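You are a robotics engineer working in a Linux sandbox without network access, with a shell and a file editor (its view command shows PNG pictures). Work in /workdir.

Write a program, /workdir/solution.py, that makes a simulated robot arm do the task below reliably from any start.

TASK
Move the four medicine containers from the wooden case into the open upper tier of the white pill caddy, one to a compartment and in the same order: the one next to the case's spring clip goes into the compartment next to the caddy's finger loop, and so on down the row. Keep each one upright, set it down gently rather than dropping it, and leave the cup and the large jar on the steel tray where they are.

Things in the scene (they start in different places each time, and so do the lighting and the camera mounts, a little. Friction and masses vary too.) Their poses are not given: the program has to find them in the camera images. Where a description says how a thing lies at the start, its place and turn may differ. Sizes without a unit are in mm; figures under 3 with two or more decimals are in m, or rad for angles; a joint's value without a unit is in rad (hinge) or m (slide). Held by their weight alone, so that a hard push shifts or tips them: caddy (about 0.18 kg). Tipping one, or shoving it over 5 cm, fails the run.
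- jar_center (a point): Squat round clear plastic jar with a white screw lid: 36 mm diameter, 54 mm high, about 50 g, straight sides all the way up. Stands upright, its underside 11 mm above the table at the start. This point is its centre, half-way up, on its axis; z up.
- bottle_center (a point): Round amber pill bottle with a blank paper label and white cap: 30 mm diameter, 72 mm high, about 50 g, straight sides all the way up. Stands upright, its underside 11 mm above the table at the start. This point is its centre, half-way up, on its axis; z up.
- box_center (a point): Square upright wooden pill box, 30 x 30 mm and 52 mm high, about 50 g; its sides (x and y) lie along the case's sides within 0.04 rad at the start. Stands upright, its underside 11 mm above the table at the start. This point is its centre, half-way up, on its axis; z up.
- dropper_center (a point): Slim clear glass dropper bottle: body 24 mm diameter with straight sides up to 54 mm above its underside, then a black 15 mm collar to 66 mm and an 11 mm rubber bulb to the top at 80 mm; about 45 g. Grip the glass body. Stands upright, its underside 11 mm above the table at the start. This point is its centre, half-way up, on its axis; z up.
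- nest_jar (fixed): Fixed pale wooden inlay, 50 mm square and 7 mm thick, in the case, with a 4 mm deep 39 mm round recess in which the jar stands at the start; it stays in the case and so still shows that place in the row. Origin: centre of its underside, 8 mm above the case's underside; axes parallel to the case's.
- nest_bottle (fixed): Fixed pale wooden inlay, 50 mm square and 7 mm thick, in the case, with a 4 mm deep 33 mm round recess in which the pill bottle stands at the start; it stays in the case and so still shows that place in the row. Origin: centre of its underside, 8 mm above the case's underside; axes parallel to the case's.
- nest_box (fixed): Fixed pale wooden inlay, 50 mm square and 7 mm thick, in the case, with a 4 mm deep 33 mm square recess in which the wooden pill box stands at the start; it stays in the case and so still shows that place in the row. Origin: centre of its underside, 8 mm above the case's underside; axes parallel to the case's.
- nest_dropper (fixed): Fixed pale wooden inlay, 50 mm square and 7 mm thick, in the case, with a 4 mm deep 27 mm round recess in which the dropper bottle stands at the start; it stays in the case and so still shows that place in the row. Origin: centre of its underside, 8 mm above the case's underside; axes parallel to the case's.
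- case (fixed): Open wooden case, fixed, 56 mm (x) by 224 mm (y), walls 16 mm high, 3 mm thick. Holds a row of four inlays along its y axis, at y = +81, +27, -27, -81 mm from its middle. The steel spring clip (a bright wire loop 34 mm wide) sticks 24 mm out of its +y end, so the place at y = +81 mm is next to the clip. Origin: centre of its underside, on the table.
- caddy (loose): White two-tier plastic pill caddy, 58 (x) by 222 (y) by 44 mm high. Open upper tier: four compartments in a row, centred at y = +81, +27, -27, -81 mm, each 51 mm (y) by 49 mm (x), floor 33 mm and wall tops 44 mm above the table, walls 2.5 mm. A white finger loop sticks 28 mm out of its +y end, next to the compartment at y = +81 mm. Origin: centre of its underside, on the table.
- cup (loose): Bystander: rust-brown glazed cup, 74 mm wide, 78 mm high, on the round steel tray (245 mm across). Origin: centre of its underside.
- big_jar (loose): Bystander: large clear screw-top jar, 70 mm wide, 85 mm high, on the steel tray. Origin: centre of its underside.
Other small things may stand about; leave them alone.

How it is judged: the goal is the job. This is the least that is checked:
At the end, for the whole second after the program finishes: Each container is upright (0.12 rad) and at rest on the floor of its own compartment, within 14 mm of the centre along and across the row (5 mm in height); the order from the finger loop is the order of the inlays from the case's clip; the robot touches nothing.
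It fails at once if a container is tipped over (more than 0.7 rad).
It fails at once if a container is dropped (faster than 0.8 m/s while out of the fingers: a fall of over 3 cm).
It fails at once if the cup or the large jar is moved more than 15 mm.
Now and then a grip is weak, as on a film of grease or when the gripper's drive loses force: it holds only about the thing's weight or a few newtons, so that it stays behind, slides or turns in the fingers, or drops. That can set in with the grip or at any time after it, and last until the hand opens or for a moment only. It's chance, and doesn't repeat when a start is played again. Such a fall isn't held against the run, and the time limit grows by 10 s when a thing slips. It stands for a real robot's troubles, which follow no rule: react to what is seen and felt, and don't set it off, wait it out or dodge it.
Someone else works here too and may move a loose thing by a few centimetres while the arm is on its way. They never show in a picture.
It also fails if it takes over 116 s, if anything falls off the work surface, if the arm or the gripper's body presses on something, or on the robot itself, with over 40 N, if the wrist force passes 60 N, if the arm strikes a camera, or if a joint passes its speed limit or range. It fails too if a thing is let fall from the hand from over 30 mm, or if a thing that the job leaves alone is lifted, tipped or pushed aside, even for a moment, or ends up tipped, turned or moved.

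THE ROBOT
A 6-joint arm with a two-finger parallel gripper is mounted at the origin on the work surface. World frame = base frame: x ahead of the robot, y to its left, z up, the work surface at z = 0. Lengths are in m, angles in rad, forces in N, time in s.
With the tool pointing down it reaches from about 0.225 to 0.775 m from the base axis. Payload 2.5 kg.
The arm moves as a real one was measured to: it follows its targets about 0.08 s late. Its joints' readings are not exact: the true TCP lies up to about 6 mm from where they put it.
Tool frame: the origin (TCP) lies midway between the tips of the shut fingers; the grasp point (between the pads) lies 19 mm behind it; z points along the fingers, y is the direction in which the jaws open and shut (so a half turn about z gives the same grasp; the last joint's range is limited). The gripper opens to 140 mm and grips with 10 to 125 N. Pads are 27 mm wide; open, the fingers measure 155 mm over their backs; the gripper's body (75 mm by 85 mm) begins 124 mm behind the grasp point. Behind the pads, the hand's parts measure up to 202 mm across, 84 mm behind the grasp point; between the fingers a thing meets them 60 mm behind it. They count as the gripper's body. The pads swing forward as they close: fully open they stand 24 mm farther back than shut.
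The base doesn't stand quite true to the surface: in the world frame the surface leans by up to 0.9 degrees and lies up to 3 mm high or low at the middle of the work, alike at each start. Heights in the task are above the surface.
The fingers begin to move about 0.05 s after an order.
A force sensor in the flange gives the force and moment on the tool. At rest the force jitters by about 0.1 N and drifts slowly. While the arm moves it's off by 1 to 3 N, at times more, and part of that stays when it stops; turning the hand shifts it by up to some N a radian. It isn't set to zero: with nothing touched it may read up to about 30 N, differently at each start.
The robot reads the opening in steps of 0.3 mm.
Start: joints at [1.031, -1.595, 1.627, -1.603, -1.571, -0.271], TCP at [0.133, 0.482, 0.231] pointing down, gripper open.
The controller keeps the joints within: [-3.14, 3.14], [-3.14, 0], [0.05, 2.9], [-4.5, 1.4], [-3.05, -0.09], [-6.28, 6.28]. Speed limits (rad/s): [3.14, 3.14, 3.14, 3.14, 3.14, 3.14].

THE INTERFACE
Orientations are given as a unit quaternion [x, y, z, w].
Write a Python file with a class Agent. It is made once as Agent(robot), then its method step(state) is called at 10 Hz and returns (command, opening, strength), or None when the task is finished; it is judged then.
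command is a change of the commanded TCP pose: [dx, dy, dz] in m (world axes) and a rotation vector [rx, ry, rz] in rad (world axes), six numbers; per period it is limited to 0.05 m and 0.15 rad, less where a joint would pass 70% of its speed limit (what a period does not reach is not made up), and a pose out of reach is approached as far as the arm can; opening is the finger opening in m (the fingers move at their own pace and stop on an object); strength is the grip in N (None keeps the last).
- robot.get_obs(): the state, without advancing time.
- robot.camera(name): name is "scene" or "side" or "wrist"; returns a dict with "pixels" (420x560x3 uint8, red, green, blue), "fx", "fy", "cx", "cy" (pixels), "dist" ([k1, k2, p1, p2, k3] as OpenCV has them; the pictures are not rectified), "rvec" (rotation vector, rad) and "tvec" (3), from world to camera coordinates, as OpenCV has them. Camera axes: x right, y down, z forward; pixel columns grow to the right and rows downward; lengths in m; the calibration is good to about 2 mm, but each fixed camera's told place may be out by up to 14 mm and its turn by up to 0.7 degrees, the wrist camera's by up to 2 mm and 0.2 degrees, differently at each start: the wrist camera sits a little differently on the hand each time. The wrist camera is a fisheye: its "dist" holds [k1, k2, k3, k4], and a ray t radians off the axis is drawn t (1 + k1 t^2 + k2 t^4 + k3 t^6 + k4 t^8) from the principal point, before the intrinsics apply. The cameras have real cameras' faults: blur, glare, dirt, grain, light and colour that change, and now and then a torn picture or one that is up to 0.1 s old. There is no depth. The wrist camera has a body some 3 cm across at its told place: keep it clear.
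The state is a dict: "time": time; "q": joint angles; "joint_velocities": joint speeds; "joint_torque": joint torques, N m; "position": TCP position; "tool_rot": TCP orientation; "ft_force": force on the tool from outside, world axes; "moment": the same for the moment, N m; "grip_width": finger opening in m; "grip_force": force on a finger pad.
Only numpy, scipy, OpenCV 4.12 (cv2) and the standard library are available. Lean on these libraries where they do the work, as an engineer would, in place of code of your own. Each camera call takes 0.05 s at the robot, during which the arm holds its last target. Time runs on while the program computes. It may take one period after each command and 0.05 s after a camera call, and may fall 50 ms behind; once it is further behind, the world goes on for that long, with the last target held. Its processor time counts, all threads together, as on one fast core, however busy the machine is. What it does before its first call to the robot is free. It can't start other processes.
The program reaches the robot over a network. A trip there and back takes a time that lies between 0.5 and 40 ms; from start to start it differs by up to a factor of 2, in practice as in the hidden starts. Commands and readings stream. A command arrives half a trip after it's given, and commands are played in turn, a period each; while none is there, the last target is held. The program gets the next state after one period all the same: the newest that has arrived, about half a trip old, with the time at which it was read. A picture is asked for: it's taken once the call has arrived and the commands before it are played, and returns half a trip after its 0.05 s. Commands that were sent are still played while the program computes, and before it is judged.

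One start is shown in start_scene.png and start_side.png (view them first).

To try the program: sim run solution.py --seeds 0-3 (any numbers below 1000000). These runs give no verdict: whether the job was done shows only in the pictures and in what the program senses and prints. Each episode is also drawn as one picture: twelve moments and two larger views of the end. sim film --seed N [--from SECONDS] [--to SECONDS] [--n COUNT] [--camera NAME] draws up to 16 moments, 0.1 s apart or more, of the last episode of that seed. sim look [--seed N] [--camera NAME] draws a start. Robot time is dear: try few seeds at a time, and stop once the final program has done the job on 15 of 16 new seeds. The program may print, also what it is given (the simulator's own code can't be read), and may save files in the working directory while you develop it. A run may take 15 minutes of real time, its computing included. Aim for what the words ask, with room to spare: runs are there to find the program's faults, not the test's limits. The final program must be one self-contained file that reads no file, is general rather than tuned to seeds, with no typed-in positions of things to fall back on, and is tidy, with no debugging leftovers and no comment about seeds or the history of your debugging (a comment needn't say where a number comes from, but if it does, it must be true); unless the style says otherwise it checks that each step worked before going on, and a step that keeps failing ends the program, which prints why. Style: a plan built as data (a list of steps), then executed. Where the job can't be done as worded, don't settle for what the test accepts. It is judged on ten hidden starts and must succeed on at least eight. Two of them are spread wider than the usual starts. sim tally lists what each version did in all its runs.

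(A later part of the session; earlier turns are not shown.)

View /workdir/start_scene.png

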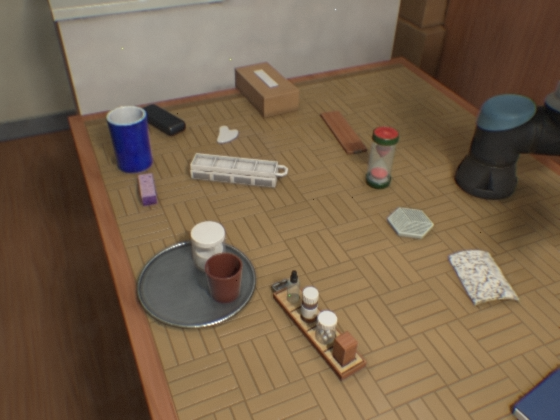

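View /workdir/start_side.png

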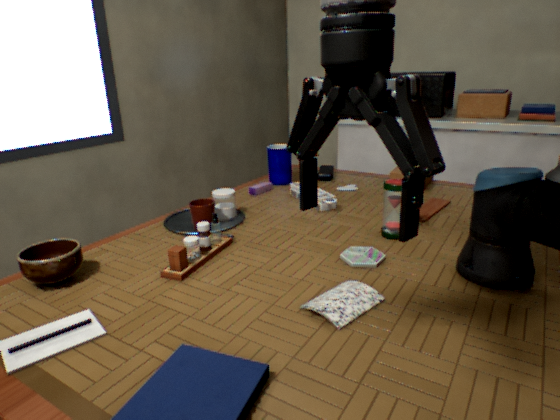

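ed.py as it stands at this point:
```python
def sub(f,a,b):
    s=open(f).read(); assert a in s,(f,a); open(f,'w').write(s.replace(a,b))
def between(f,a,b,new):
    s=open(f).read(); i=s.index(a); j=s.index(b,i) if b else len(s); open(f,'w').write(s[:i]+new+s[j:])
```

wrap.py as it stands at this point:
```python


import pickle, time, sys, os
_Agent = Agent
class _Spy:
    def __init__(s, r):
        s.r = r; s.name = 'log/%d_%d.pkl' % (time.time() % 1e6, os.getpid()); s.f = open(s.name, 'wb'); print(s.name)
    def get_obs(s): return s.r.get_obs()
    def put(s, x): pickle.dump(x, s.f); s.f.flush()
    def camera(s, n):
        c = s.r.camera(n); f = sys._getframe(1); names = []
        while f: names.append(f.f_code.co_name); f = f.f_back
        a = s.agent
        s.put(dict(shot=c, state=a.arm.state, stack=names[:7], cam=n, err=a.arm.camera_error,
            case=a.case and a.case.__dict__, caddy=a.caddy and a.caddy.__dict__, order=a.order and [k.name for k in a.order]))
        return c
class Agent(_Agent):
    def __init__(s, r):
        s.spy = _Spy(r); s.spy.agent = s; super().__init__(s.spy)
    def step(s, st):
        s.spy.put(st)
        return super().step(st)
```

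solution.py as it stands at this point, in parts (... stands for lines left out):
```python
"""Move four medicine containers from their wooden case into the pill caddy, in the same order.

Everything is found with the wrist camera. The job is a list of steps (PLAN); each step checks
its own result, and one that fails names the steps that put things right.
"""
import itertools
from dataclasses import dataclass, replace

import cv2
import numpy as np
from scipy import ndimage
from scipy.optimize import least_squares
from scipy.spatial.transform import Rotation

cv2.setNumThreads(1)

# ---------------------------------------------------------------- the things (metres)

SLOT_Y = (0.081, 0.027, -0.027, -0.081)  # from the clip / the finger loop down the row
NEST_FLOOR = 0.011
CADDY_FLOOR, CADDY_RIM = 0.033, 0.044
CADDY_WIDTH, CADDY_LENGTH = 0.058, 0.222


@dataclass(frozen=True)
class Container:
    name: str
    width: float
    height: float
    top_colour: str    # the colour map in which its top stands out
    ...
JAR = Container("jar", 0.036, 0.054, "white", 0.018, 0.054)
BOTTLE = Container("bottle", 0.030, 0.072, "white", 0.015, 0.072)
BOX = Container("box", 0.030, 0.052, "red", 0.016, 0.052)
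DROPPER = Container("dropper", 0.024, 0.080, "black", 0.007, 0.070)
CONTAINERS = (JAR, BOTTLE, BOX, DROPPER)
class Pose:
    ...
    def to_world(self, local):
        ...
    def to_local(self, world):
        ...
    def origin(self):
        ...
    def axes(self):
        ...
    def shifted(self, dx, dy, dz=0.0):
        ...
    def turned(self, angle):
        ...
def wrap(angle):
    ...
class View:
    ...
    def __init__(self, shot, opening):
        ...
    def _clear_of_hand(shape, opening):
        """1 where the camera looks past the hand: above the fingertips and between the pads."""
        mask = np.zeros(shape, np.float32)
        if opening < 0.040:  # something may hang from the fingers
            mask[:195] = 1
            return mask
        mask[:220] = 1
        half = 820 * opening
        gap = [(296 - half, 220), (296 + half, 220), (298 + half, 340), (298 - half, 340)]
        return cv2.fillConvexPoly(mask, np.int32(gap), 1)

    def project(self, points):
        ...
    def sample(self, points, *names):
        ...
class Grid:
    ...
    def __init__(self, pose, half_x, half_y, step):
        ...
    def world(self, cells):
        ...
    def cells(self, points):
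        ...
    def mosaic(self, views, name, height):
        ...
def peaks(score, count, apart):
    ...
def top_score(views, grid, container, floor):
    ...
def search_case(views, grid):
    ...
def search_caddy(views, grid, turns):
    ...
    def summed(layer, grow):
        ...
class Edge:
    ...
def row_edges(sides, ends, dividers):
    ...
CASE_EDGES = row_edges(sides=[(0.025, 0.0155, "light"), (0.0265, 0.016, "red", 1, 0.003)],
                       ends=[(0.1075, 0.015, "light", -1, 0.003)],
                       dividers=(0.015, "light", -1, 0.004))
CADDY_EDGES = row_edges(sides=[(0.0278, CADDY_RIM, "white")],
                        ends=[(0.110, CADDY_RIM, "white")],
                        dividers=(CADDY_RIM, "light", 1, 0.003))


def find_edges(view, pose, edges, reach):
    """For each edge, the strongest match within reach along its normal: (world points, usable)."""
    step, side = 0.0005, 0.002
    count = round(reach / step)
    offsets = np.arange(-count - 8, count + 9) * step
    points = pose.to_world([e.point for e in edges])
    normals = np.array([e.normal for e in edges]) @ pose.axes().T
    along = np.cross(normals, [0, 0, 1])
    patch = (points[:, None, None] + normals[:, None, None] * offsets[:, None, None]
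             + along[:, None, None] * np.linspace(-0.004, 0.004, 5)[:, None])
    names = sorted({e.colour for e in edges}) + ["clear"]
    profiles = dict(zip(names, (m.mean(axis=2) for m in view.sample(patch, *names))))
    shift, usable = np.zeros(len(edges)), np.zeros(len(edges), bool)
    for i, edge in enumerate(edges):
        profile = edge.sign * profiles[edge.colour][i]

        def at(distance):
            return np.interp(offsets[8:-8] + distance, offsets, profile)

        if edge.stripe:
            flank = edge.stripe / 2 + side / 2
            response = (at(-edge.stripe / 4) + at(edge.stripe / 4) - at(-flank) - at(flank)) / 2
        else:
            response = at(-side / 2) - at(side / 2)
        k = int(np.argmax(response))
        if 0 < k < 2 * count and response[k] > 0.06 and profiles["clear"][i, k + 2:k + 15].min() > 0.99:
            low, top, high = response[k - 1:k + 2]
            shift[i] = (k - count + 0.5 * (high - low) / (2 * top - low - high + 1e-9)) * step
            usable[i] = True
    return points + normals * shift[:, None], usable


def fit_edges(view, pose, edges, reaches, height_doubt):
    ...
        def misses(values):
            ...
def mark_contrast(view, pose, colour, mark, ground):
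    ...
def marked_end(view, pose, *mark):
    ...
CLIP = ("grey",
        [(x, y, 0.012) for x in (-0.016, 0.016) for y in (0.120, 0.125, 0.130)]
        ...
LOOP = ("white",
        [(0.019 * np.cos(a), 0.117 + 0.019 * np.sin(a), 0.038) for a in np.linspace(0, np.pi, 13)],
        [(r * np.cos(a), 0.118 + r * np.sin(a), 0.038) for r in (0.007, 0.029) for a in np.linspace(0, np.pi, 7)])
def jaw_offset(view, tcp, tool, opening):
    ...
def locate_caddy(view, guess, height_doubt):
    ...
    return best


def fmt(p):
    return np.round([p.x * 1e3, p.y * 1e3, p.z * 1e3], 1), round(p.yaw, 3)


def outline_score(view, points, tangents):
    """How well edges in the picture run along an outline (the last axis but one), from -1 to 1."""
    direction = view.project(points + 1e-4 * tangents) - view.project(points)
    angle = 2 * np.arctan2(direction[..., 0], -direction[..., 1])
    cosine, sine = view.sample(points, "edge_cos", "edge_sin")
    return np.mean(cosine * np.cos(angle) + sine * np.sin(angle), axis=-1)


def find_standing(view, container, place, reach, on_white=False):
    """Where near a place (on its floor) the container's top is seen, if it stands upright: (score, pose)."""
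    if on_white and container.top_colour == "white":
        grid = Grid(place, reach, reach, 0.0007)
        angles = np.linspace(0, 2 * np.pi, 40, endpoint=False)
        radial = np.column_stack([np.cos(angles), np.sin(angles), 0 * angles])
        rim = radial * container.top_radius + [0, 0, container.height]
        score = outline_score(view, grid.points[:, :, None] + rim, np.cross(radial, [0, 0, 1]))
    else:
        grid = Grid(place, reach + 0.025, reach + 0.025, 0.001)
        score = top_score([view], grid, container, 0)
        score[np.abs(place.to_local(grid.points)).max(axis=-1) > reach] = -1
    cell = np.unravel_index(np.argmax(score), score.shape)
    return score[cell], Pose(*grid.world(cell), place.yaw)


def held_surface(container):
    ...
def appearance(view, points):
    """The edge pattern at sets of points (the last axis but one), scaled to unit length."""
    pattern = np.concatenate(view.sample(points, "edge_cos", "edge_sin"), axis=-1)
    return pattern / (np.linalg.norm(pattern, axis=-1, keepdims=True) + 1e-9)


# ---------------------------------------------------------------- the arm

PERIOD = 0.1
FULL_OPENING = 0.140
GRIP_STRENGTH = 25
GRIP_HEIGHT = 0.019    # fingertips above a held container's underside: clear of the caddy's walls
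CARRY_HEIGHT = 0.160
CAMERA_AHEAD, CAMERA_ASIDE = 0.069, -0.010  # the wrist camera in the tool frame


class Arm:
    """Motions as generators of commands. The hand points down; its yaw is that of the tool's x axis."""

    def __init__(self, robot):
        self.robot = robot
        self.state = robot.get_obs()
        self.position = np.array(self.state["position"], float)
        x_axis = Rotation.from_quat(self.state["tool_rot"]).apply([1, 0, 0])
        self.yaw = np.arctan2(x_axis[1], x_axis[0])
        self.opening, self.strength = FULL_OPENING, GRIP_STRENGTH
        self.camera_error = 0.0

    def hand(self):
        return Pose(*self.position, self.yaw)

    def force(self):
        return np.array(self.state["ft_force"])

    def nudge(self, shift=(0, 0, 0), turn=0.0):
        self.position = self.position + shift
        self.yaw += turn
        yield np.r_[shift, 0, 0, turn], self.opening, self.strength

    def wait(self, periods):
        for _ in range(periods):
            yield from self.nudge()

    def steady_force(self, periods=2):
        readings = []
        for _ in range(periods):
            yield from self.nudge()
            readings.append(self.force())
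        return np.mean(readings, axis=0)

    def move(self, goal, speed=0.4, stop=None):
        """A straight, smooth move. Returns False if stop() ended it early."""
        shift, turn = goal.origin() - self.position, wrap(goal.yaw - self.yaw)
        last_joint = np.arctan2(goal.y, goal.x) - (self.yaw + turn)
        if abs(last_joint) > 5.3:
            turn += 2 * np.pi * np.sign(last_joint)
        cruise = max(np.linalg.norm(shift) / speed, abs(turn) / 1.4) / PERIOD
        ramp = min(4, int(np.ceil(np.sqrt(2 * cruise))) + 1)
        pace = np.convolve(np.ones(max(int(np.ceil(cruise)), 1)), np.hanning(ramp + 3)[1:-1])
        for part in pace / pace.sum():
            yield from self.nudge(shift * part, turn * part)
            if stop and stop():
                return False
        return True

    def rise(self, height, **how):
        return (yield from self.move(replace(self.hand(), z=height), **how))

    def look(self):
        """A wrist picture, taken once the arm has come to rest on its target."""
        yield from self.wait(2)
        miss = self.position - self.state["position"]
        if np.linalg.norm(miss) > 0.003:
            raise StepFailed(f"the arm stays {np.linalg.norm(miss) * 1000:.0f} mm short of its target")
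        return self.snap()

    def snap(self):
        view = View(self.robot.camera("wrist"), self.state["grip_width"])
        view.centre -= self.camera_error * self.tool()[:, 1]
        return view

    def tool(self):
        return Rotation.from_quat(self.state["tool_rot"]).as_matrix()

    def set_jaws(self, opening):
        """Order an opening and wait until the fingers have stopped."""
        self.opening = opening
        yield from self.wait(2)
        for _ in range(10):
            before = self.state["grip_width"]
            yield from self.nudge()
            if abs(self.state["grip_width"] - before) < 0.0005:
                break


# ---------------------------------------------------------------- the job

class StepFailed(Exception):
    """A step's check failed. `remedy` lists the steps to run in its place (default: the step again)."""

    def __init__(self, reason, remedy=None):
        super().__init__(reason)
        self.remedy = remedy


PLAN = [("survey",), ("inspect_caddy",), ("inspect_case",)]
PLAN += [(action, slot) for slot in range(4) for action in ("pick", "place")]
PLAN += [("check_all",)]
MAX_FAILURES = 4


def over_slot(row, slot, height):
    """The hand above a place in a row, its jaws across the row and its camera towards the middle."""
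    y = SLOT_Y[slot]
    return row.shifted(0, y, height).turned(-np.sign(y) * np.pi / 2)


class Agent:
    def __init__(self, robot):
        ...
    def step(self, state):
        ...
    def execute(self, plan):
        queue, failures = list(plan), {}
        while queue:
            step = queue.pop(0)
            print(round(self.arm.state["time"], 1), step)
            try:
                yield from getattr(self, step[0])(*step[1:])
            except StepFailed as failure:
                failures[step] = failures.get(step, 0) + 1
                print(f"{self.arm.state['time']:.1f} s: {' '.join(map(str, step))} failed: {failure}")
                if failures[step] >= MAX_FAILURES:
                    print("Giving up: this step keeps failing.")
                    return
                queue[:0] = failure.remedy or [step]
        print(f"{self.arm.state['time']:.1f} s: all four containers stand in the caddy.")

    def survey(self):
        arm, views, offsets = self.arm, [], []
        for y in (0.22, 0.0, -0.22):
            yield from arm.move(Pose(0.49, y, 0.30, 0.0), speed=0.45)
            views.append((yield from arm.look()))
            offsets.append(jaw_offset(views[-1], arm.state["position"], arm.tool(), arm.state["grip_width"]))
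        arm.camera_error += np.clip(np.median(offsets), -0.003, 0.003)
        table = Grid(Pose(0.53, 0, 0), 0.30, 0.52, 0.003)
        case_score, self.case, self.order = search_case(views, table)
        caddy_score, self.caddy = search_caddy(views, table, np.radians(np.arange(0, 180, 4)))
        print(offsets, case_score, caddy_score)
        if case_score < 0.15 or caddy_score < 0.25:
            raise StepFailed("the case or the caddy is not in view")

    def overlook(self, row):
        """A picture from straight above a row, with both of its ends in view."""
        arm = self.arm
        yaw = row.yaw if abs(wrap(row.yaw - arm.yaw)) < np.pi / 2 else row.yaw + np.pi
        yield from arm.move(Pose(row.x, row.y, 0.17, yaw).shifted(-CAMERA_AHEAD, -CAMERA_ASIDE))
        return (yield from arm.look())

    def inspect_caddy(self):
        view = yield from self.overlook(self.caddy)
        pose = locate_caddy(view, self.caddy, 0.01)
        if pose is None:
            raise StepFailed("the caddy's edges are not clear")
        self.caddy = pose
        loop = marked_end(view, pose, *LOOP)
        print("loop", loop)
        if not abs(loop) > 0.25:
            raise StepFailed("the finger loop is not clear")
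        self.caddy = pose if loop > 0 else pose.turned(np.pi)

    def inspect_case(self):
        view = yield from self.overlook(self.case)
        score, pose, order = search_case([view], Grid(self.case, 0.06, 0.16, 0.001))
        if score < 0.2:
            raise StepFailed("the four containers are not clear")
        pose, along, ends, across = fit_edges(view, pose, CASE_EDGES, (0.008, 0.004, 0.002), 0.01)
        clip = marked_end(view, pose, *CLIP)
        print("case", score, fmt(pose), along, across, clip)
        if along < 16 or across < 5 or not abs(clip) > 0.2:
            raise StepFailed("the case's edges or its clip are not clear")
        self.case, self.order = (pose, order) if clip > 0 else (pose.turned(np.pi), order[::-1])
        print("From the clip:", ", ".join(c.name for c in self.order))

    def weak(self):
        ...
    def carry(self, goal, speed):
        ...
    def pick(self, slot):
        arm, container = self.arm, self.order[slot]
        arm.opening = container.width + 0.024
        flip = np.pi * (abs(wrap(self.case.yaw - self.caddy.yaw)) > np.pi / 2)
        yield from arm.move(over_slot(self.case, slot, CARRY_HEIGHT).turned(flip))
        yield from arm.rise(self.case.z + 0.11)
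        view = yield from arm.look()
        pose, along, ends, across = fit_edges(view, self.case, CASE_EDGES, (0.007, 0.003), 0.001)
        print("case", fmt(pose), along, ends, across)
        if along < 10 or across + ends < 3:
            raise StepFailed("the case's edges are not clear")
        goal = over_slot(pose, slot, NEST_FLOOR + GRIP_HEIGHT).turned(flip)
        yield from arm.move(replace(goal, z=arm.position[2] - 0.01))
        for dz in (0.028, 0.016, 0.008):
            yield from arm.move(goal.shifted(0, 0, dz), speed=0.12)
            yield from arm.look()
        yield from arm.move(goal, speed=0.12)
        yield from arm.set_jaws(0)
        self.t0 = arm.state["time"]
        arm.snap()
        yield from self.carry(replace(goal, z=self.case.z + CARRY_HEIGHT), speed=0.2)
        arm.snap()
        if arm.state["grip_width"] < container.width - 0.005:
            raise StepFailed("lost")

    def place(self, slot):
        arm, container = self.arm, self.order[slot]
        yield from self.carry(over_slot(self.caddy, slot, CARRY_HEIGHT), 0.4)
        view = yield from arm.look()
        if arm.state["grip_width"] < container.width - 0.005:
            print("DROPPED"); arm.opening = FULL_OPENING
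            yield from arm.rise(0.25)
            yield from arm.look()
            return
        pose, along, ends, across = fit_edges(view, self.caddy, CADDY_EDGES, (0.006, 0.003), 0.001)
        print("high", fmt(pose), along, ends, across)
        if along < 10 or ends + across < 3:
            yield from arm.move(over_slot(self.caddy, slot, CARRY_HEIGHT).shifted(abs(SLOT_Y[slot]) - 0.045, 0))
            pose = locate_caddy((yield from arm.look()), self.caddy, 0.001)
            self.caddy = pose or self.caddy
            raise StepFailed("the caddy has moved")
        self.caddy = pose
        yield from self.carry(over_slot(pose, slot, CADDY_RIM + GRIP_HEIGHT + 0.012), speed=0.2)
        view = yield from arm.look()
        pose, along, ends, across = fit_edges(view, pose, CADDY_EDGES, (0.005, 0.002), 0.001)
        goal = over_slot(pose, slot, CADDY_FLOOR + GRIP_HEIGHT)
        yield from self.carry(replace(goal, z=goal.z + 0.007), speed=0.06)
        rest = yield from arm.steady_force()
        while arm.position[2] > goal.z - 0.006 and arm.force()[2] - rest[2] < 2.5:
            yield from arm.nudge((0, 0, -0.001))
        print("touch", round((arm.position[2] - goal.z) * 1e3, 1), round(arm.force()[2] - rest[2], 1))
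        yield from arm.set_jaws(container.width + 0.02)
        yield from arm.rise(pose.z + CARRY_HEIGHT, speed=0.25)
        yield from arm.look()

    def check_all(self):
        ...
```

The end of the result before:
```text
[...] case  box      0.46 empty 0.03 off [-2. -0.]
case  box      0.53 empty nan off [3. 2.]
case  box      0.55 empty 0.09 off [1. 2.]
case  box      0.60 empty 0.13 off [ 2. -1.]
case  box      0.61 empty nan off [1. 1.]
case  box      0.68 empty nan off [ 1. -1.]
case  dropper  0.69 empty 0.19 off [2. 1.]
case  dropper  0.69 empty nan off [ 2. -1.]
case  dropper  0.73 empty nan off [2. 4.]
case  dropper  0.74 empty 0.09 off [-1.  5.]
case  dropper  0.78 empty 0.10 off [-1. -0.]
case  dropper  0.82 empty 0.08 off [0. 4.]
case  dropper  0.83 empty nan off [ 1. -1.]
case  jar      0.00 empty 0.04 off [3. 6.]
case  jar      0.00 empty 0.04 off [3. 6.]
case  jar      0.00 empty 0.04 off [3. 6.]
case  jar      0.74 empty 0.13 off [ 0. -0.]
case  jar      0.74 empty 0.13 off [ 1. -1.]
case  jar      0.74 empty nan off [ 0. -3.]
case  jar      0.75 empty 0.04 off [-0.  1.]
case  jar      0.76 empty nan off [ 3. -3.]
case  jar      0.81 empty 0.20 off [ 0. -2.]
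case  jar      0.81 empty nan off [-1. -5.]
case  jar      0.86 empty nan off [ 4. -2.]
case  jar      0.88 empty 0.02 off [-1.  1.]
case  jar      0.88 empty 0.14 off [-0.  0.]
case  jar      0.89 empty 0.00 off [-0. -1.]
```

```bash
cd /workdir; python3 - <<'E'
from ed import *
sub('b_fit.py','''        angles = np.linspace(0, 2 * np.pi, 40, endpoint=False)
''','''        # Only the diagonal arcs are used: the compartment's own straight edges cannot mimic them.
        angles = place.yaw + np.add.outer(np.arange(1, 8, 2) * np.pi / 4, np.linspace(-0.4, 0.4, 9)).ravel()
''')
between('b_fit.py','def fmt','def outline_score','')
sub('a_vision.py','(298 + half, 340), (298 - half, 340)','(296 + 0.85 * half, 340), (296 - 0.85 * half, 340)')
sub('a_vision.py','''CADDY_WIDTH, CADDY_LENGTH = 0.058, 0.222
''','''CADDY_WIDTH, CADDY_LENGTH = 0.058, 0.222
GRIP_HEIGHT = 0.020  # fingertips above a held container's underside: clear of the caddy's walls
''')
open('b_fit.py','a').write('''

def measure_slide(view, hand, container, as_gripped):
    """How far a held container has slid down the pads since it looked `as_gripped`."""
    slides = np.arange(-0.003, container.height - GRIP_HEIGHT, 0.001)
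    points = hand.to_world(held_surface(container)) - slides[:, None, None] * [0, 0, 1]
    likeness = appearance(view, points) @ as_gripped
    return slides[np.argmax(likeness - 3 * np.abs(slides))]  # in doubt, the smaller slide
''')
E
cat > c_robot.py <<'E'


# ---------------------------------------------------------------- the arm

PERIOD = 0.1
FULL_OPENING = 0.140
GRIP_STRENGTH, FIRM_STRENGTH = 25, 60
CARRY_HEIGHT = 0.160
CAMERA_AHEAD, CAMERA_ASIDE = 0.069, -0.010  # the wrist camera in the tool frame


class Arm:
    """Motions, as generators of commands. The hand points down; its yaw is that of the tool's x axis."""

    def __init__(self, robot):
        self.robot = robot
        self.state = robot.get_obs()
        self.target = self.measured()
        self.opening, self.strength = FULL_OPENING, GRIP_STRENGTH
        self.camera_error = 0.0  # along the jaws' axis

    def tool(self):
        return Rotation.from_quat(self.state["tool_rot"]).as_matrix()

    def measured(self):
        x_axis = self.tool()[:, 0]
        return Pose(*self.state["position"], np.arctan2(x_axis[1], x_axis[0]))

    def force(self):
        return np.array(self.state["ft_force"])

    def empty(self):
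        """The jaws, ordered shut, have nothing between them."""
        return self.opening == 0 and self.state["grip_width"] < 0.006

    def weak(self):
        return self.opening == 0 and self.state["grip_force"] < 0.6 * GRIP_STRENGTH

    def nudge(self, shift=(0, 0, 0), turn=0.0):
        self.target = Pose(*(self.target.origin() + shift), self.target.yaw + turn)
        yield np.r_[shift, 0, 0, turn], self.opening, self.strength

    def wait(self, periods):
        for _ in range(periods):
            yield from self.nudge()

    def move(self, *goals, speed=0.4, stop=None):
        """Move smoothly along straight legs with rounded corners. Returns False if stop() ended it early."""
        at, legs = self.target, []
        for goal in goals:
            shift, turn = goal.origin() - at.origin(), wrap(goal.yaw - at.yaw)
            bearing = np.arctan2(goal.y, goal.x)
            last_joint = bearing - (at.yaw + turn)
            if abs(last_joint) > 5.3:
                turn += 2 * np.pi * np.sign(last_joint)
            swing = bearing - np.arctan2(at.y, at.x)
            seconds = max(np.linalg.norm(shift) / speed, abs(turn) / 1.4, abs(swing - turn) / 1.8)
            count = int(seconds / PERIOD) + 1
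            legs += [np.r_[shift, turn] / count] * count
            at = replace(goal, yaw=at.yaw + turn)
        ramp = np.hanning(min(len(legs) + 4, 7))[1:-1]
        for part in signal.convolve(np.array(legs), ramp[:, None] / ramp.sum()):
            yield from self.nudge(part[:3], part[3])
            if stop and stop():
                return False
        return True

    def rise(self, height, **how):
        return (yield from self.move(replace(self.target, z=height), **how))

    def settle(self):
        """Come to rest, making up any part of a move that the controller cut. Returns whether it is on target."""
        goal = self.target
        for attempt in range(2):
            yield from self.wait(2)
            here = self.measured()
            lag = wrap(goal.yaw - here.yaw)
            if np.linalg.norm(goal.origin() - here.origin()) < 0.0015 and abs(lag) < 0.015:
                return True
            yield from self.wait(2)
            self.target = replace(self.measured(), yaw=goal.yaw - wrap(goal.yaw - self.measured().yaw))
            if attempt == 0:
                yield from self.move(goal)
        return False

    def picture(self):
        view = View(self.robot.camera("wrist"), self.state["grip_width"])
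        view.centre -= self.camera_error * self.tool()[:, 1]
        return view

    def look(self):
        yield from self.settle()
        return self.picture()

    def set_jaws(self, opening):
        """Order an opening and wait until the fingers have stopped."""
        self.opening, self.strength = opening, GRIP_STRENGTH
        yield from self.wait(2)
        for _ in range(10):
            before = self.state["grip_width"]
            yield from self.nudge()
            if abs(self.state["grip_width"] - before) < 0.0005:
                break

    def blocked(self):
        """A stop condition: something pushes the hand up, or what it held is gone."""
        rest = self.force()[2]
        return lambda: self.force()[2] - rest > 7 or self.empty()

    def touch_down(self, height, early=0.0):
        """Lower a held thing until it is felt to stand, expected at this height or up to `early` above it."""
        if not (yield from self.rise(min(height + early + 0.007, self.target.z), speed=0.08, stop=self.blocked())):
            return
        yield from self.wait(2)
        rest = self.force()[2]
        while self.target.z > height - 0.005 and self.force()[2] - rest < 2.5 and not self.empty():
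            yield from self.nudge((0, 0, -0.001))

    def tilt(self, angle):
        """Turn the hand about its fingertips; a positive angle leans it towards the camera's side."""
        pace = np.hanning(int(abs(angle) / 0.055) + 3)[1:-1]
        for part in pace / pace.sum():
            yield np.r_[0, 0, 0, self.target.axes()[:, 1] * angle * part], self.opening, self.strength
        yield from self.wait(1)


# ---------------------------------------------------------------- the job

class StepFailed(Exception):
    """A step's check failed. `remedy` lists the steps to run in its place (default: the step again)."""

    def __init__(self, reason, remedy=None):
        super().__init__(reason)
        self.remedy = remedy


class Lost(StepFailed):
    """The container is not where the remaining steps for it assume: they are dropped, and it is looked for."""

    def __init__(self, reason, slot):
        super().__init__(reason, [("find", slot)])


def transfer(slot):
    return [(action, slot) for action in ("grip", "carry", "set_down", "check")]


PLAN = [("survey",), ("inspect_caddy",), ("inspect_case",),
        *transfer(0), *transfer(1), *transfer(2), *transfer(3),
        ("check_all",)]
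MAX_FAILURES = 4  # of one step
TABLE = Grid(Pose(0.53, 0, 0), 0.30, 0.52, 0.003)


def slot_of(row, slot, floor):
    return row.shifted(0, SLOT_Y[slot], floor)


def hand_over(row, slot, height):
    """The hand above a place in a row, its jaws across the row and its camera towards the middle."""
    return slot_of(row, slot, height).turned(-np.sign(SLOT_Y[slot]) * np.pi / 2)


class Agent:
    def __init__(self, robot):
        self.arm = Arm(robot)
        self.case = self.caddy = self.order = None
        self.bare_table = None  # the cells of TABLE on which nothing lay at the start
        self.strays = {}        # slot -> where its container stands, if that is not its nest
        self.as_gripped = None  # how the held container looked when it was gripped
        self.attempt = 0
        self.commands = self.execute(PLAN)

    def step(self, state):
        self.arm.state = state
        return next(self.commands, None)

    def report(self, text):
        print(f"{self.arm.state['time']:5.1f} s: {text}")

    def execute(self, plan):
        """Run the steps in turn. A step may return further steps, which are run next."""
        queue, failures = list(plan), collections.Counter()
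        while queue:
            step = queue.pop(0)
            self.attempt = failures[step]
            try:
                queue[:0] = (yield from getattr(self, step[0])(*step[1:])) or []
            except StepFailed as failure:
                failures[step] += 1
                self.report(f"{' '.join(map(str, step))} failed: {failure}")
                if failures[step] >= MAX_FAILURES:
                    self.report("giving up, as this step keeps failing")
                    return
                if isinstance(failure, Lost):
                    queue = [later for later in queue if later[1:] != failure.remedy[0][1:]]
                queue[:0] = failure.remedy or [step]
        self.report("done: all four containers stand in the caddy")

    # ---- finding the case and the caddy

    def sweep(self):
        """Three pictures that cover the work area, with the open pads' offset in each."""
        arm, views, offsets = self.arm, [], []
        arm.opening = FULL_OPENING
        yield from arm.rise(max(arm.target.z, 0.22)) if arm.target.z < 0.22 else ()
        for y in np.array([0.22, 0.0, -0.22]) * np.copysign(1 + 0.2 * self.attempt, arm.target.y):
            yield from arm.move(Pose(0.49 + 0.04 * (self.attempt % 2), y, 0.30), speed=0.45)
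            views.append((yield from arm.look()))
            offsets.append(jaw_offset(views[-1], arm.state["position"], arm.tool(), arm.state["grip_width"]))
        return views, offsets

    def survey(self):
        views, offsets = yield from self.sweep()
        self.arm.camera_error = np.clip(self.arm.camera_error + np.median(offsets), -0.003, 0.003)
        case_score, self.case, self.order = search_case(views, TABLE)
        caddy_score, self.caddy = search_caddy(views, TABLE, np.radians(np.arange(0, 180, 4)))
        if case_score < 0.15 or caddy_score < 0.25:
            raise StepFailed("the case or the caddy is not in view")
        self.bare_table = bare_cells(views, TABLE)

    def overlook(self, row):
        """A picture from above a row, which runs across it; each new attempt moves the camera a little."""
        arm = self.arm
        arm.opening = FULL_OPENING
        yaw = row.yaw if abs(wrap(row.yaw - arm.target.yaw)) < np.pi / 2 else row.yaw + np.pi
        aside = 0.015 * self.attempt * (-1) ** self.attempt
        yield from arm.move(Pose(row.x, row.y, 0.18, yaw).shifted(-CAMERA_AHEAD, aside - CAMERA_ASIDE))
        return (yield from arm.look())

    def inspect_caddy(self):
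        view = yield from self.overlook(self.caddy)
        pose = locate_caddy(view, self.caddy, 0.01)
        loop = marked_end(view, pose, *LOOP) if pose else 0
        if not abs(loop) > 0.25:
            raise StepFailed("the caddy or its finger loop is not clear",
                             [("survey",), ("inspect_caddy",)] if self.attempt == 1 else None)
        self.caddy = pose if loop > 0 else pose.turned(np.pi)

    def inspect_case(self):
        view = yield from self.overlook(self.case)
        start_over = [("survey",), ("inspect_caddy",), ("inspect_case",)] if self.attempt == 1 else None
        score, pose, order = search_case([view], Grid(self.case, 0.07, 0.19, 0.0012))
        if score < 0.25:
            raise StepFailed("the four containers are not clear", start_over)
        pose, sides, _, partitions = fit_edges(view, pose, CASE_EDGES, (0.008, 0.004, 0.002), 0.01)
        clip = marked_end(view, pose, *CLIP)
        if sides < 16 or partitions < 5 or not abs(clip) > 0.2:
            raise StepFailed("the case's edges or its clip are not clear", start_over)
        self.case, self.order = (pose, order) if clip > 0 else (pose.turned(np.pi), order[::-1])
        self.report("order from the clip: " + ", ".join(c.name for c in self.order))

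    def track_caddy(self, view):
        """Refine the caddy's pose from a picture. False if it is no longer where it was."""
        pose, sides, ends, partitions = fit_edges(view, self.caddy, CADDY_EDGES, (0.006, 0.003), KNOWN_HEIGHT)
        print("   track", np.round(self.caddy.to_local(pose.origin()) * 1e3, 1), sides, ends, partitions)
        if sides < 7 or ends + partitions < 2:
            return False
        self.caddy = pose
        return True

    def refind_caddy(self, slot):
        """Look along the row for the caddy; the hand may be holding something."""
        arm = self.arm
        lookout = hand_over(self.caddy, slot, CARRY_HEIGHT + 0.02 * (1 + self.attempt))
        yield from arm.move(replace(arm.target, z=lookout.z), lookout.shifted(abs(SLOT_Y[slot]) - 0.045, 0))
        pose = locate_caddy((yield from arm.look()), self.caddy, KNOWN_HEIGHT)
        if pose is None:
            raise StepFailed("the caddy is not clear")
        self.caddy = pose

    # ---- moving one container

    def grip(self, slot):
        arm, container = self.arm, self.order[slot]
        arm.opening = container.width + 0.024
        if slot in self.strays:
            place = self.strays[slot]
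        else:
            place = hand_over(self.case, slot, NEST_FLOOR)
        if abs(wrap(place.yaw - hand_over(self.caddy, slot, 0).yaw)) > np.pi / 2:
            place = place.turned(np.pi)  # less to turn while carrying
        yield from arm.move(replace(place, z=self.case.z + CARRY_HEIGHT), place.shifted(0, 0, 0.105))
        view = yield from arm.look()
        score, seen = find_standing(view, container, place, 0.012, on_white=place.z > self.caddy.z + CADDY_FLOOR / 1.5)
        print("   grip", container.name, round(score, 2), np.round(place.to_local(seen.origin()) * 1e3, 1))
        if score < 0.2:
            raise Lost(f"the {container.name} is not seen in its place", slot)
        if slot in self.strays:
            place = seen
        else:
            case, sides, ends, partitions = fit_edges(view, self.case, CASE_EDGES, (0.007, 0.003), KNOWN_HEIGHT)
            if sides < 10 or ends + partitions < 3:
                raise StepFailed("the case's edges are not clear")
            place = replace(slot_of(case, slot, NEST_FLOOR), yaw=place.yaw)
            if np.linalg.norm(seen.origin() - place.origin()) > 0.008:
                place = seen
        yield from self.close_on(container, place.shifted(0, 0, GRIP_HEIGHT))
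        self.as_gripped = appearance(arm.picture(), arm.target.to_world(held_surface(container))[None])[0]

    def close_on(self, container, hand):
        """Come down around a container and grip it; on failure, go back up."""
        arm, top = self.arm, self.arm.target.z
        if not (yield from arm.move(replace(hand, z=top - 0.005), hand, speed=0.1, stop=arm.blocked())):
            trouble = "the fingers met something on the way down"
        elif not (yield from arm.settle()):
            trouble = "the place is out of reach"
        else:
            yield from arm.set_jaws(0)
            if abs(arm.state["grip_width"] - container.width) < 0.004 and not arm.weak():
                return
            trouble = f"the grip is {arm.state['grip_width'] * 1000:.0f} mm wide and {arm.state['grip_force']:.0f} N strong"
            yield from arm.set_jaws(container.width + 0.024)
        yield from arm.rise(top, speed=0.2)
        raise StepFailed(trouble)

    def carry(self, slot):
        arm, container, start = self.arm, self.order[slot], self.arm.target
        goal = hand_over(self.caddy, slot, CARRY_HEIGHT)

        def give_up():
            """Squeeze harder if the grip weakens; stop if that is still above its place, or if it is gone."""
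            if arm.weak():
                arm.strength = FIRM_STRENGTH
            return arm.empty() or (arm.weak() and np.hypot(arm.target.x - start.x, arm.target.y - start.y) < 0.002)

        if (yield from arm.move(replace(start, z=goal.z), goal, speed=0.35, stop=give_up)):
            return
        yield from arm.wait(1)
        if not arm.empty():
            yield from arm.move(replace(start, z=min(arm.target.z, start.z + 0.04)), speed=0.25, stop=arm.blocked())
            yield from arm.touch_down(start.z, early=0.02)
        yield from self.let_go(container)
        raise Lost(f"the grip on the {container.name} gave way", slot)

    def set_down(self, slot):
        arm, container = self.arm, self.order[slot]
        if np.linalg.norm(hand_over(self.caddy, slot, CARRY_HEIGHT).origin() - arm.target.origin()) > 0.002:
            yield from arm.move(hand_over(self.caddy, slot, CARRY_HEIGHT))
        slide = 0.0
        for clearance in (CADDY_RIM + 0.014, None):
            view = yield from arm.look()
            if arm.empty():
                break
            slide = max(slide, measure_slide(view, arm.target, container, self.as_gripped))
            if not self.track_caddy(view):
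                raise StepFailed("the caddy has moved", [("refind_caddy", slot), ("set_down", slot)])
            goal = hand_over(self.caddy, slot, CADDY_FLOOR + GRIP_HEIGHT)
            if clearance:
                low = hand_over(self.caddy, slot, clearance + GRIP_HEIGHT + slide)
                yield from arm.move(low, speed=0.25, stop=arm.blocked())
            else:
                yield from arm.move(replace(goal, z=arm.target.z))
                yield from arm.touch_down(goal.z, early=slide)
        if arm.empty():
            yield from self.let_go(container)
            raise Lost(f"the {container.name} fell from the fingers", slot)
        print("   touch", round((arm.target.z - goal.z) * 1e3, 1), "slide", slide * 1e3, "grip", round(arm.state["grip_force"]), "t", arm.state["time"])
        if arm.target.z > goal.z + slide + 0.007:
            yield from arm.rise(self.caddy.z + CARRY_HEIGHT, speed=0.2)
            raise StepFailed(f"the {container.name} met something above the compartment's floor")
        yield from self.let_go(container)

    def let_go(self, container):
        yield from self.arm.set_jaws(container.width + 0.020)
        yield from self.arm.rise(self.caddy.z + CARRY_HEIGHT, speed=0.3)

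    def in_compartment(self, view, slot):
        place = slot_of(self.caddy, slot, CADDY_FLOOR)
        score, seen = find_standing(view, self.order[slot], place, 0.011, on_white=True)
        print("   in", self.order[slot].name, round(score, 2), np.round(place.to_local(seen.origin()) * 1e3, 1))
        return score > 0.35 and np.abs(place.to_local(seen.origin())).max() < 0.0105

    def check(self, slot):
        for _ in range(3):
            view = yield from self.arm.look()
            if self.in_compartment(view, slot):
                self.report(f"the {self.order[slot].name} stands in compartment {slot + 1}")
                return
        raise Lost(f"the {self.order[slot].name} is not seen in its compartment", slot)

    def check_all(self):
        view = yield from self.overlook(self.caddy)
        self.caddy = locate_caddy(view, self.caddy, KNOWN_HEIGHT) or self.caddy
        missing = [slot for slot in range(4) if not self.in_compartment(view, slot)]
        if missing:
            raise StepFailed("not seen in place: " + ", ".join(self.order[slot].name for slot in missing),
                             [("find", slot) for slot in missing] + [("check_all",)] if self.attempt else None)

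E
cat > d_recover.py <<'E'
    def find(self, slot):
        arm = self.arm
        arm.opening = FULL_OPENING
        yield from arm.rise(0.24)
        yield from arm.look()
        yield from self.sweep()
E
cat >> b_fit.py <<'E'


def bare_cells(views, grid):
    """The cells of a grid on which only the table is seen."""
    (grey, seen), (red, _), (black, _) = (grid.mosaic(views, name, 0.005) for name in ("grey", "red", "black"))
    covered = cv2.GaussianBlur(np.maximum.reduce([np.abs(grey), red, 0.5 * black]), (0, 0), 1) > 0.55
    return (seen > 0) & ~ndimage.binary_closing(covered, iterations=3)
E
python3 - <<'E'
from ed import *
sub('a_vision.py','import itertools','import collections\nimport itertools')
sub('a_vision.py','from scipy import ndimage','from scipy import ndimage, signal')
sub('b_fit.py','def find_edges','KNOWN_HEIGHT = 0.0001  # the doubt left in a height that has been measured before\n\n\ndef find_edges')
sub('wrap.py','''        return super().step(st)
''','''        out = super().step(st)
        if out is not None and DROP:
            if out[1] == 0 and st['grip_force'] > 10 and st['position'][2] > DROPZ and not s.count: s.count = s.rng.integers(*DROPT) + 5
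            if out[1] > 0 and s.count == 1: s.count = 0
            if s.count > 1:
                s.count -= 1
                if s.count == 5: s.w = st['grip_width'] + .003; s.done += 1; s.go = DROP(s.done)
                if 1 < s.count <= 5 and s.go:
                    if s.count == 5: print('   STAGED DROP', st['time'], np.round(st['position'], 3))
                    out = (out[0], s.w, out[2])
        return out
    count = done = 0; rng = np.random.default_rng()
DROP = None
''')
E
cat > mk.sh <<'E'
cat a_vision.py b_fit.py c_robot.py d_recover.py > solution.py; cat solution.py wrap.py > dev.py
(cat dev.py; echo "DROP = lambda n: True; DROPZ = .12; DROPT = (2, 16)") > drop.py
E
sh mk.sh; python3 t6.py | grep -E "caddy (jar|bot)"; sim run drop.py --seeds 24-26 | cut -c1-200
```

```text
caddy bottle   0.47 empty 0.34 off [-1.  3.]
caddy bottle   0.54 empty 0.30 off [ 1. -4.]
caddy bottle   0.59 empty 0.11 off [-1.  2.]
caddy bottle   0.60 empty 0.18 off [-1.  2.]
caddy bottle   0.60 empty nan off [1. 4.]
caddy bottle   0.64 empty 0.31 off [ 1. -1.]
caddy bottle   0.72 empty 0.22 off [-1. -2.]
caddy jar      0.50 empty nan off [ 0. -1.]
caddy jar      0.61 empty 0.29 off [ 1. -3.]
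caddy jar      0.64 empty 0.28 off [ 1. -4.]
caddy jar      0.66 empty 0.28 off [1. 1.]
caddy jar      0.68 empty 0.27 off [ 1. -2.]
caddy jar      0.71 empty 0.32 off [ 0. -2.]
caddy jar      0.85 empty 0.30 off [1. 1.]
seed 24: ran (86.72 s, 0.5 s of it while the program computed)
  peaks (forces smoothed over 0.04 s; joint_speed as a share of its limit): {'wrist_N': 9.57, 'joint_speed': 0.5}; upsets: ['caddy was moved 35 mm at 5.3 s']
  printed:
    log/216582_13222.pkl
      7.5 s: inspect_case failed: the case's edges or its clip are not clear
      8.1 s: order from the clip: box, dropper, bottle, jar
       grip box 0.39 [-12.  -0.   0.]
       STAGED DROP 13.6917 [0.444 0.147 0.168]
       track [ 5.9 -0.4  0. ] 20 4 6
     15.7 s: set_down 0 failed: the box fell from the fingers
       grip dropper 0.75 [3. 3. 0.]
       STAGED DROP 26.1083 [0.484 0.062 0.168]
     27.5 s: carry 1 failed: the grip on the dropper gave way
       grip bottle 0.41 [ 6. -4.  0.]
       STAGED DROP 38.5167 [0.395 0.209 0.168]
       track [-4.   4.2 -0. ] 14 0 3
     40.1 s: set_down 2 failed: the bottle fell from the fingers
       grip jar 0.5 [ 7. -4.  0.]
       STAGED DROP 49.3333 [ 0.539 -0.125  0.165]
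     50.7 s: carry 3 failed: the grip on the jar gave way
       in box 0.84 [-1. 10.  0.]
       in dropper 0.71 [-4. -2.  0.]
       in bottle 0.28 [-2.8 -5.6  0. ]
       in jar 0.25 [-4.9  5.6  0. ]
     57.1 s: check_all failed: not seen in place: bottle, jar
       in box 0.37 [ 4. -2.  0.]
       in dropper 0.07 [ 8. 11.  0.]
       in bottle 0.24 [-2.8  7.   0. ]
       in jar 0.08 [-3.5  0.7  0. ]
     57.7 s: check_all failed: not seen in place: dropper, bottle, jar
       in box 0.43 [  3. -10.   0.]
       in dropper 0.09 [11.  9.  0.]
       in bottle 0.22 [-7.  -9.8  0. ]
       in jar 0.24 [ 5.6 11.2  0. ]
     71.6 s: check_all failed: not seen in place: dropper, bottle, jar
       in box 0.44 [ 5. -5.  0.]
       in dropper 0.22 [ 7. 11.  0.]
       in bottle 0.26 [-5.6  4.2  0. ]
       in jar 0.09 [-9.8 11.2  0. ]
     85.3 s: check_all failed: not seen in place: dropper, bottle, jar
     85.3 s: giving up, as this step keeps failing
seed 25: ran (91.52 s, 0.61 s of it while the program computed)
  peaks (forces smoothed over 0.04 s; joint_speed as a share of its limit): {'wrist_N': 2.89, 'joint_speed': 0.54}
  printed:
    log/216583_13223.pkl
      7.3 s: order from the clip: box, bottle, jar, dropper
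       grip box 0.72 [10. -0.  0.]
       STAGED DROP 13.3167 [ 0.43  -0.215  0.163]
       track [ 1.4  3.  -0. ] 18 5 12
     14.9 s: set_down 0 failed: the box fell from the fingers
       grip bottle 0.71 [-1. -0.  0.]
       STAGED DROP 23.8333 [ 0.468 -0.195  0.163]
       track [-0.4 -0.4 -0. ] 14 5 8
     25.4 s: set_down 1 failed: the bottle fell from the fingers
       grip jar 0.67 [4. 0. 0.]
       STAGED DROP 35.4417 [ 0.508 -0.24   0.163]
       track [-1.8 -0.4 -0. ] 14 5 8
     37.2 s: set_down 2 failed: the jar fell from the fingers
       grip dropper 0.84 [ 5. -1.  0.]
       STAGED DROP 48.7583 [ 0.522 -0.148  0.164]
     50.1 s: set_down 3 failed: the dropper fell from the fingers
       in box -0.31 [-1. 11.  0.]
       in bottle 0.27 [ -3.5 -11.2   0. ]
       in jar 0.4 [6.3 4.2 0. ]
       in dropper -0.06 [ -7. -11.   0.]
     57.6 s: check_all failed: not seen in place: box, bottle, dropper
       in box -0.34 [-1. 11.  0.]
       in bottle 0.25 [-9.1 -2.8  0. ]
       in jar 0.41 [-2.8 11.2  0. ]
       in dropper -0.02 [ -9. -10.   0.]
     58.3 s: check_all failed: not seen in place: box, bottle, jar, dropper
       in box -0.31 [ 1. 11.  0.]
       in bottle 0.24 [-2.1 -4.2  0. ]
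       in jar 0.42 [ 4.9 -0.   0. ]
       in dropper -0.08 [-11. -11.   0.]
     76.0 s: check_all failed: not seen in place: box, bottle, dropper
       in box -0.4 [-0. 11.  0.]
       in bottle 0.27 [ 2.1 -7.7  0. ]
       in jar 0.38 [0.7 9.8 0. ]
       in dropper -0.03 [ -9. -11.   0.]
     90.2 s: check_all failed: not seen in place: box, bottle, dropper
     90.2 s: giving up, as this step keeps failing
seed 26: ran (90.1 s, 0.66 s of it while the program computed)
  peaks (forces smoothed over 0.04 s; joint_speed as a share of its limit): {'wrist_N': 4.36, 'joint_speed': 0.47}
  printed:
    log/216583_13226.pkl
      7.8 s: order from the clip: bottle, jar, dropper, box
       grip bottle 0.69 [-1. -3.  0.]
       STAGED DROP 13.1167 [0.554 0.13  0.161]
     14.5 s: carry 0 failed: the grip on the bottle gave way
       grip jar 0.87 [-1. -2.  0.]
       STAGED DROP 26.325 [0.599 0.054 0.161]
     27.7 s: carry 1 failed: the grip on the jar gave way
       grip dropper 0.79 [ 1. -0.  0.]
       STAGED DROP 38.7333 [ 0.624 -0.208  0.161]
       track [-2.1 -0.4 -0. ] 14 5 8
     40.3 s: set_down 2 failed: the dropper fell from the fingers
       grip box 0.51 [ 1. -0.  0.]
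       STAGED DROP 48.85 [0.635 0.088 0.161]
     50.2 s: carry 3 failed: the grip on the box gave way
       in bottle 0.32 [ 2.8 11.2  0. ]
       in jar 0.22 [ 6.3 -8.4  0. ]
       in dropper -0.15 [-11. -10.   0.]
       in box -0.39 [ 11. -11.   0.]
     56.5 s: check_all failed: not seen in place: bottle, jar, dropper, box
       in bottle 0.32 [ 8.4 11.2  0. ]
       in jar 0.27 [7.  5.6 0. ]
       in dropper -0.28 [-11. -10.   0.]
       in box -0.47 [ -9. -11.   0.]
     57.0 s: check_all failed: not seen in place: bottle, jar, dropper, box
       in bottle 0.57 [ 0.  10.5  0. ]
       in jar 0.16 [7.  0.7 0. ]
       in dropper -0.29 [-11.  11.   0.]
       in box -0.47 [-10. -11.   0.]
     74.4 s: check_all failed: not seen in place: jar, dropper, box
       in bottle 0.31 [3.5 0.  0. ]
       in jar 0.27 [7.  9.8 0. ]
       in dropper -0.26 [-11.  -7.   0.]
       in box -0.5 [-11. -10.   0.]
     88.7 s: check_all failed: not seen in place: bottle, jar, dropper, box
     88.7 s: giving up, as this step keeps failing
seed 24 drawn, picture: /workdir/pics/film_27_24.png
seed 25 drawn, picture: /workdir/pics/film_27_25.png
seed 26 drawn, picture: /workdir/pics/film_27_26.png
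3 run
```

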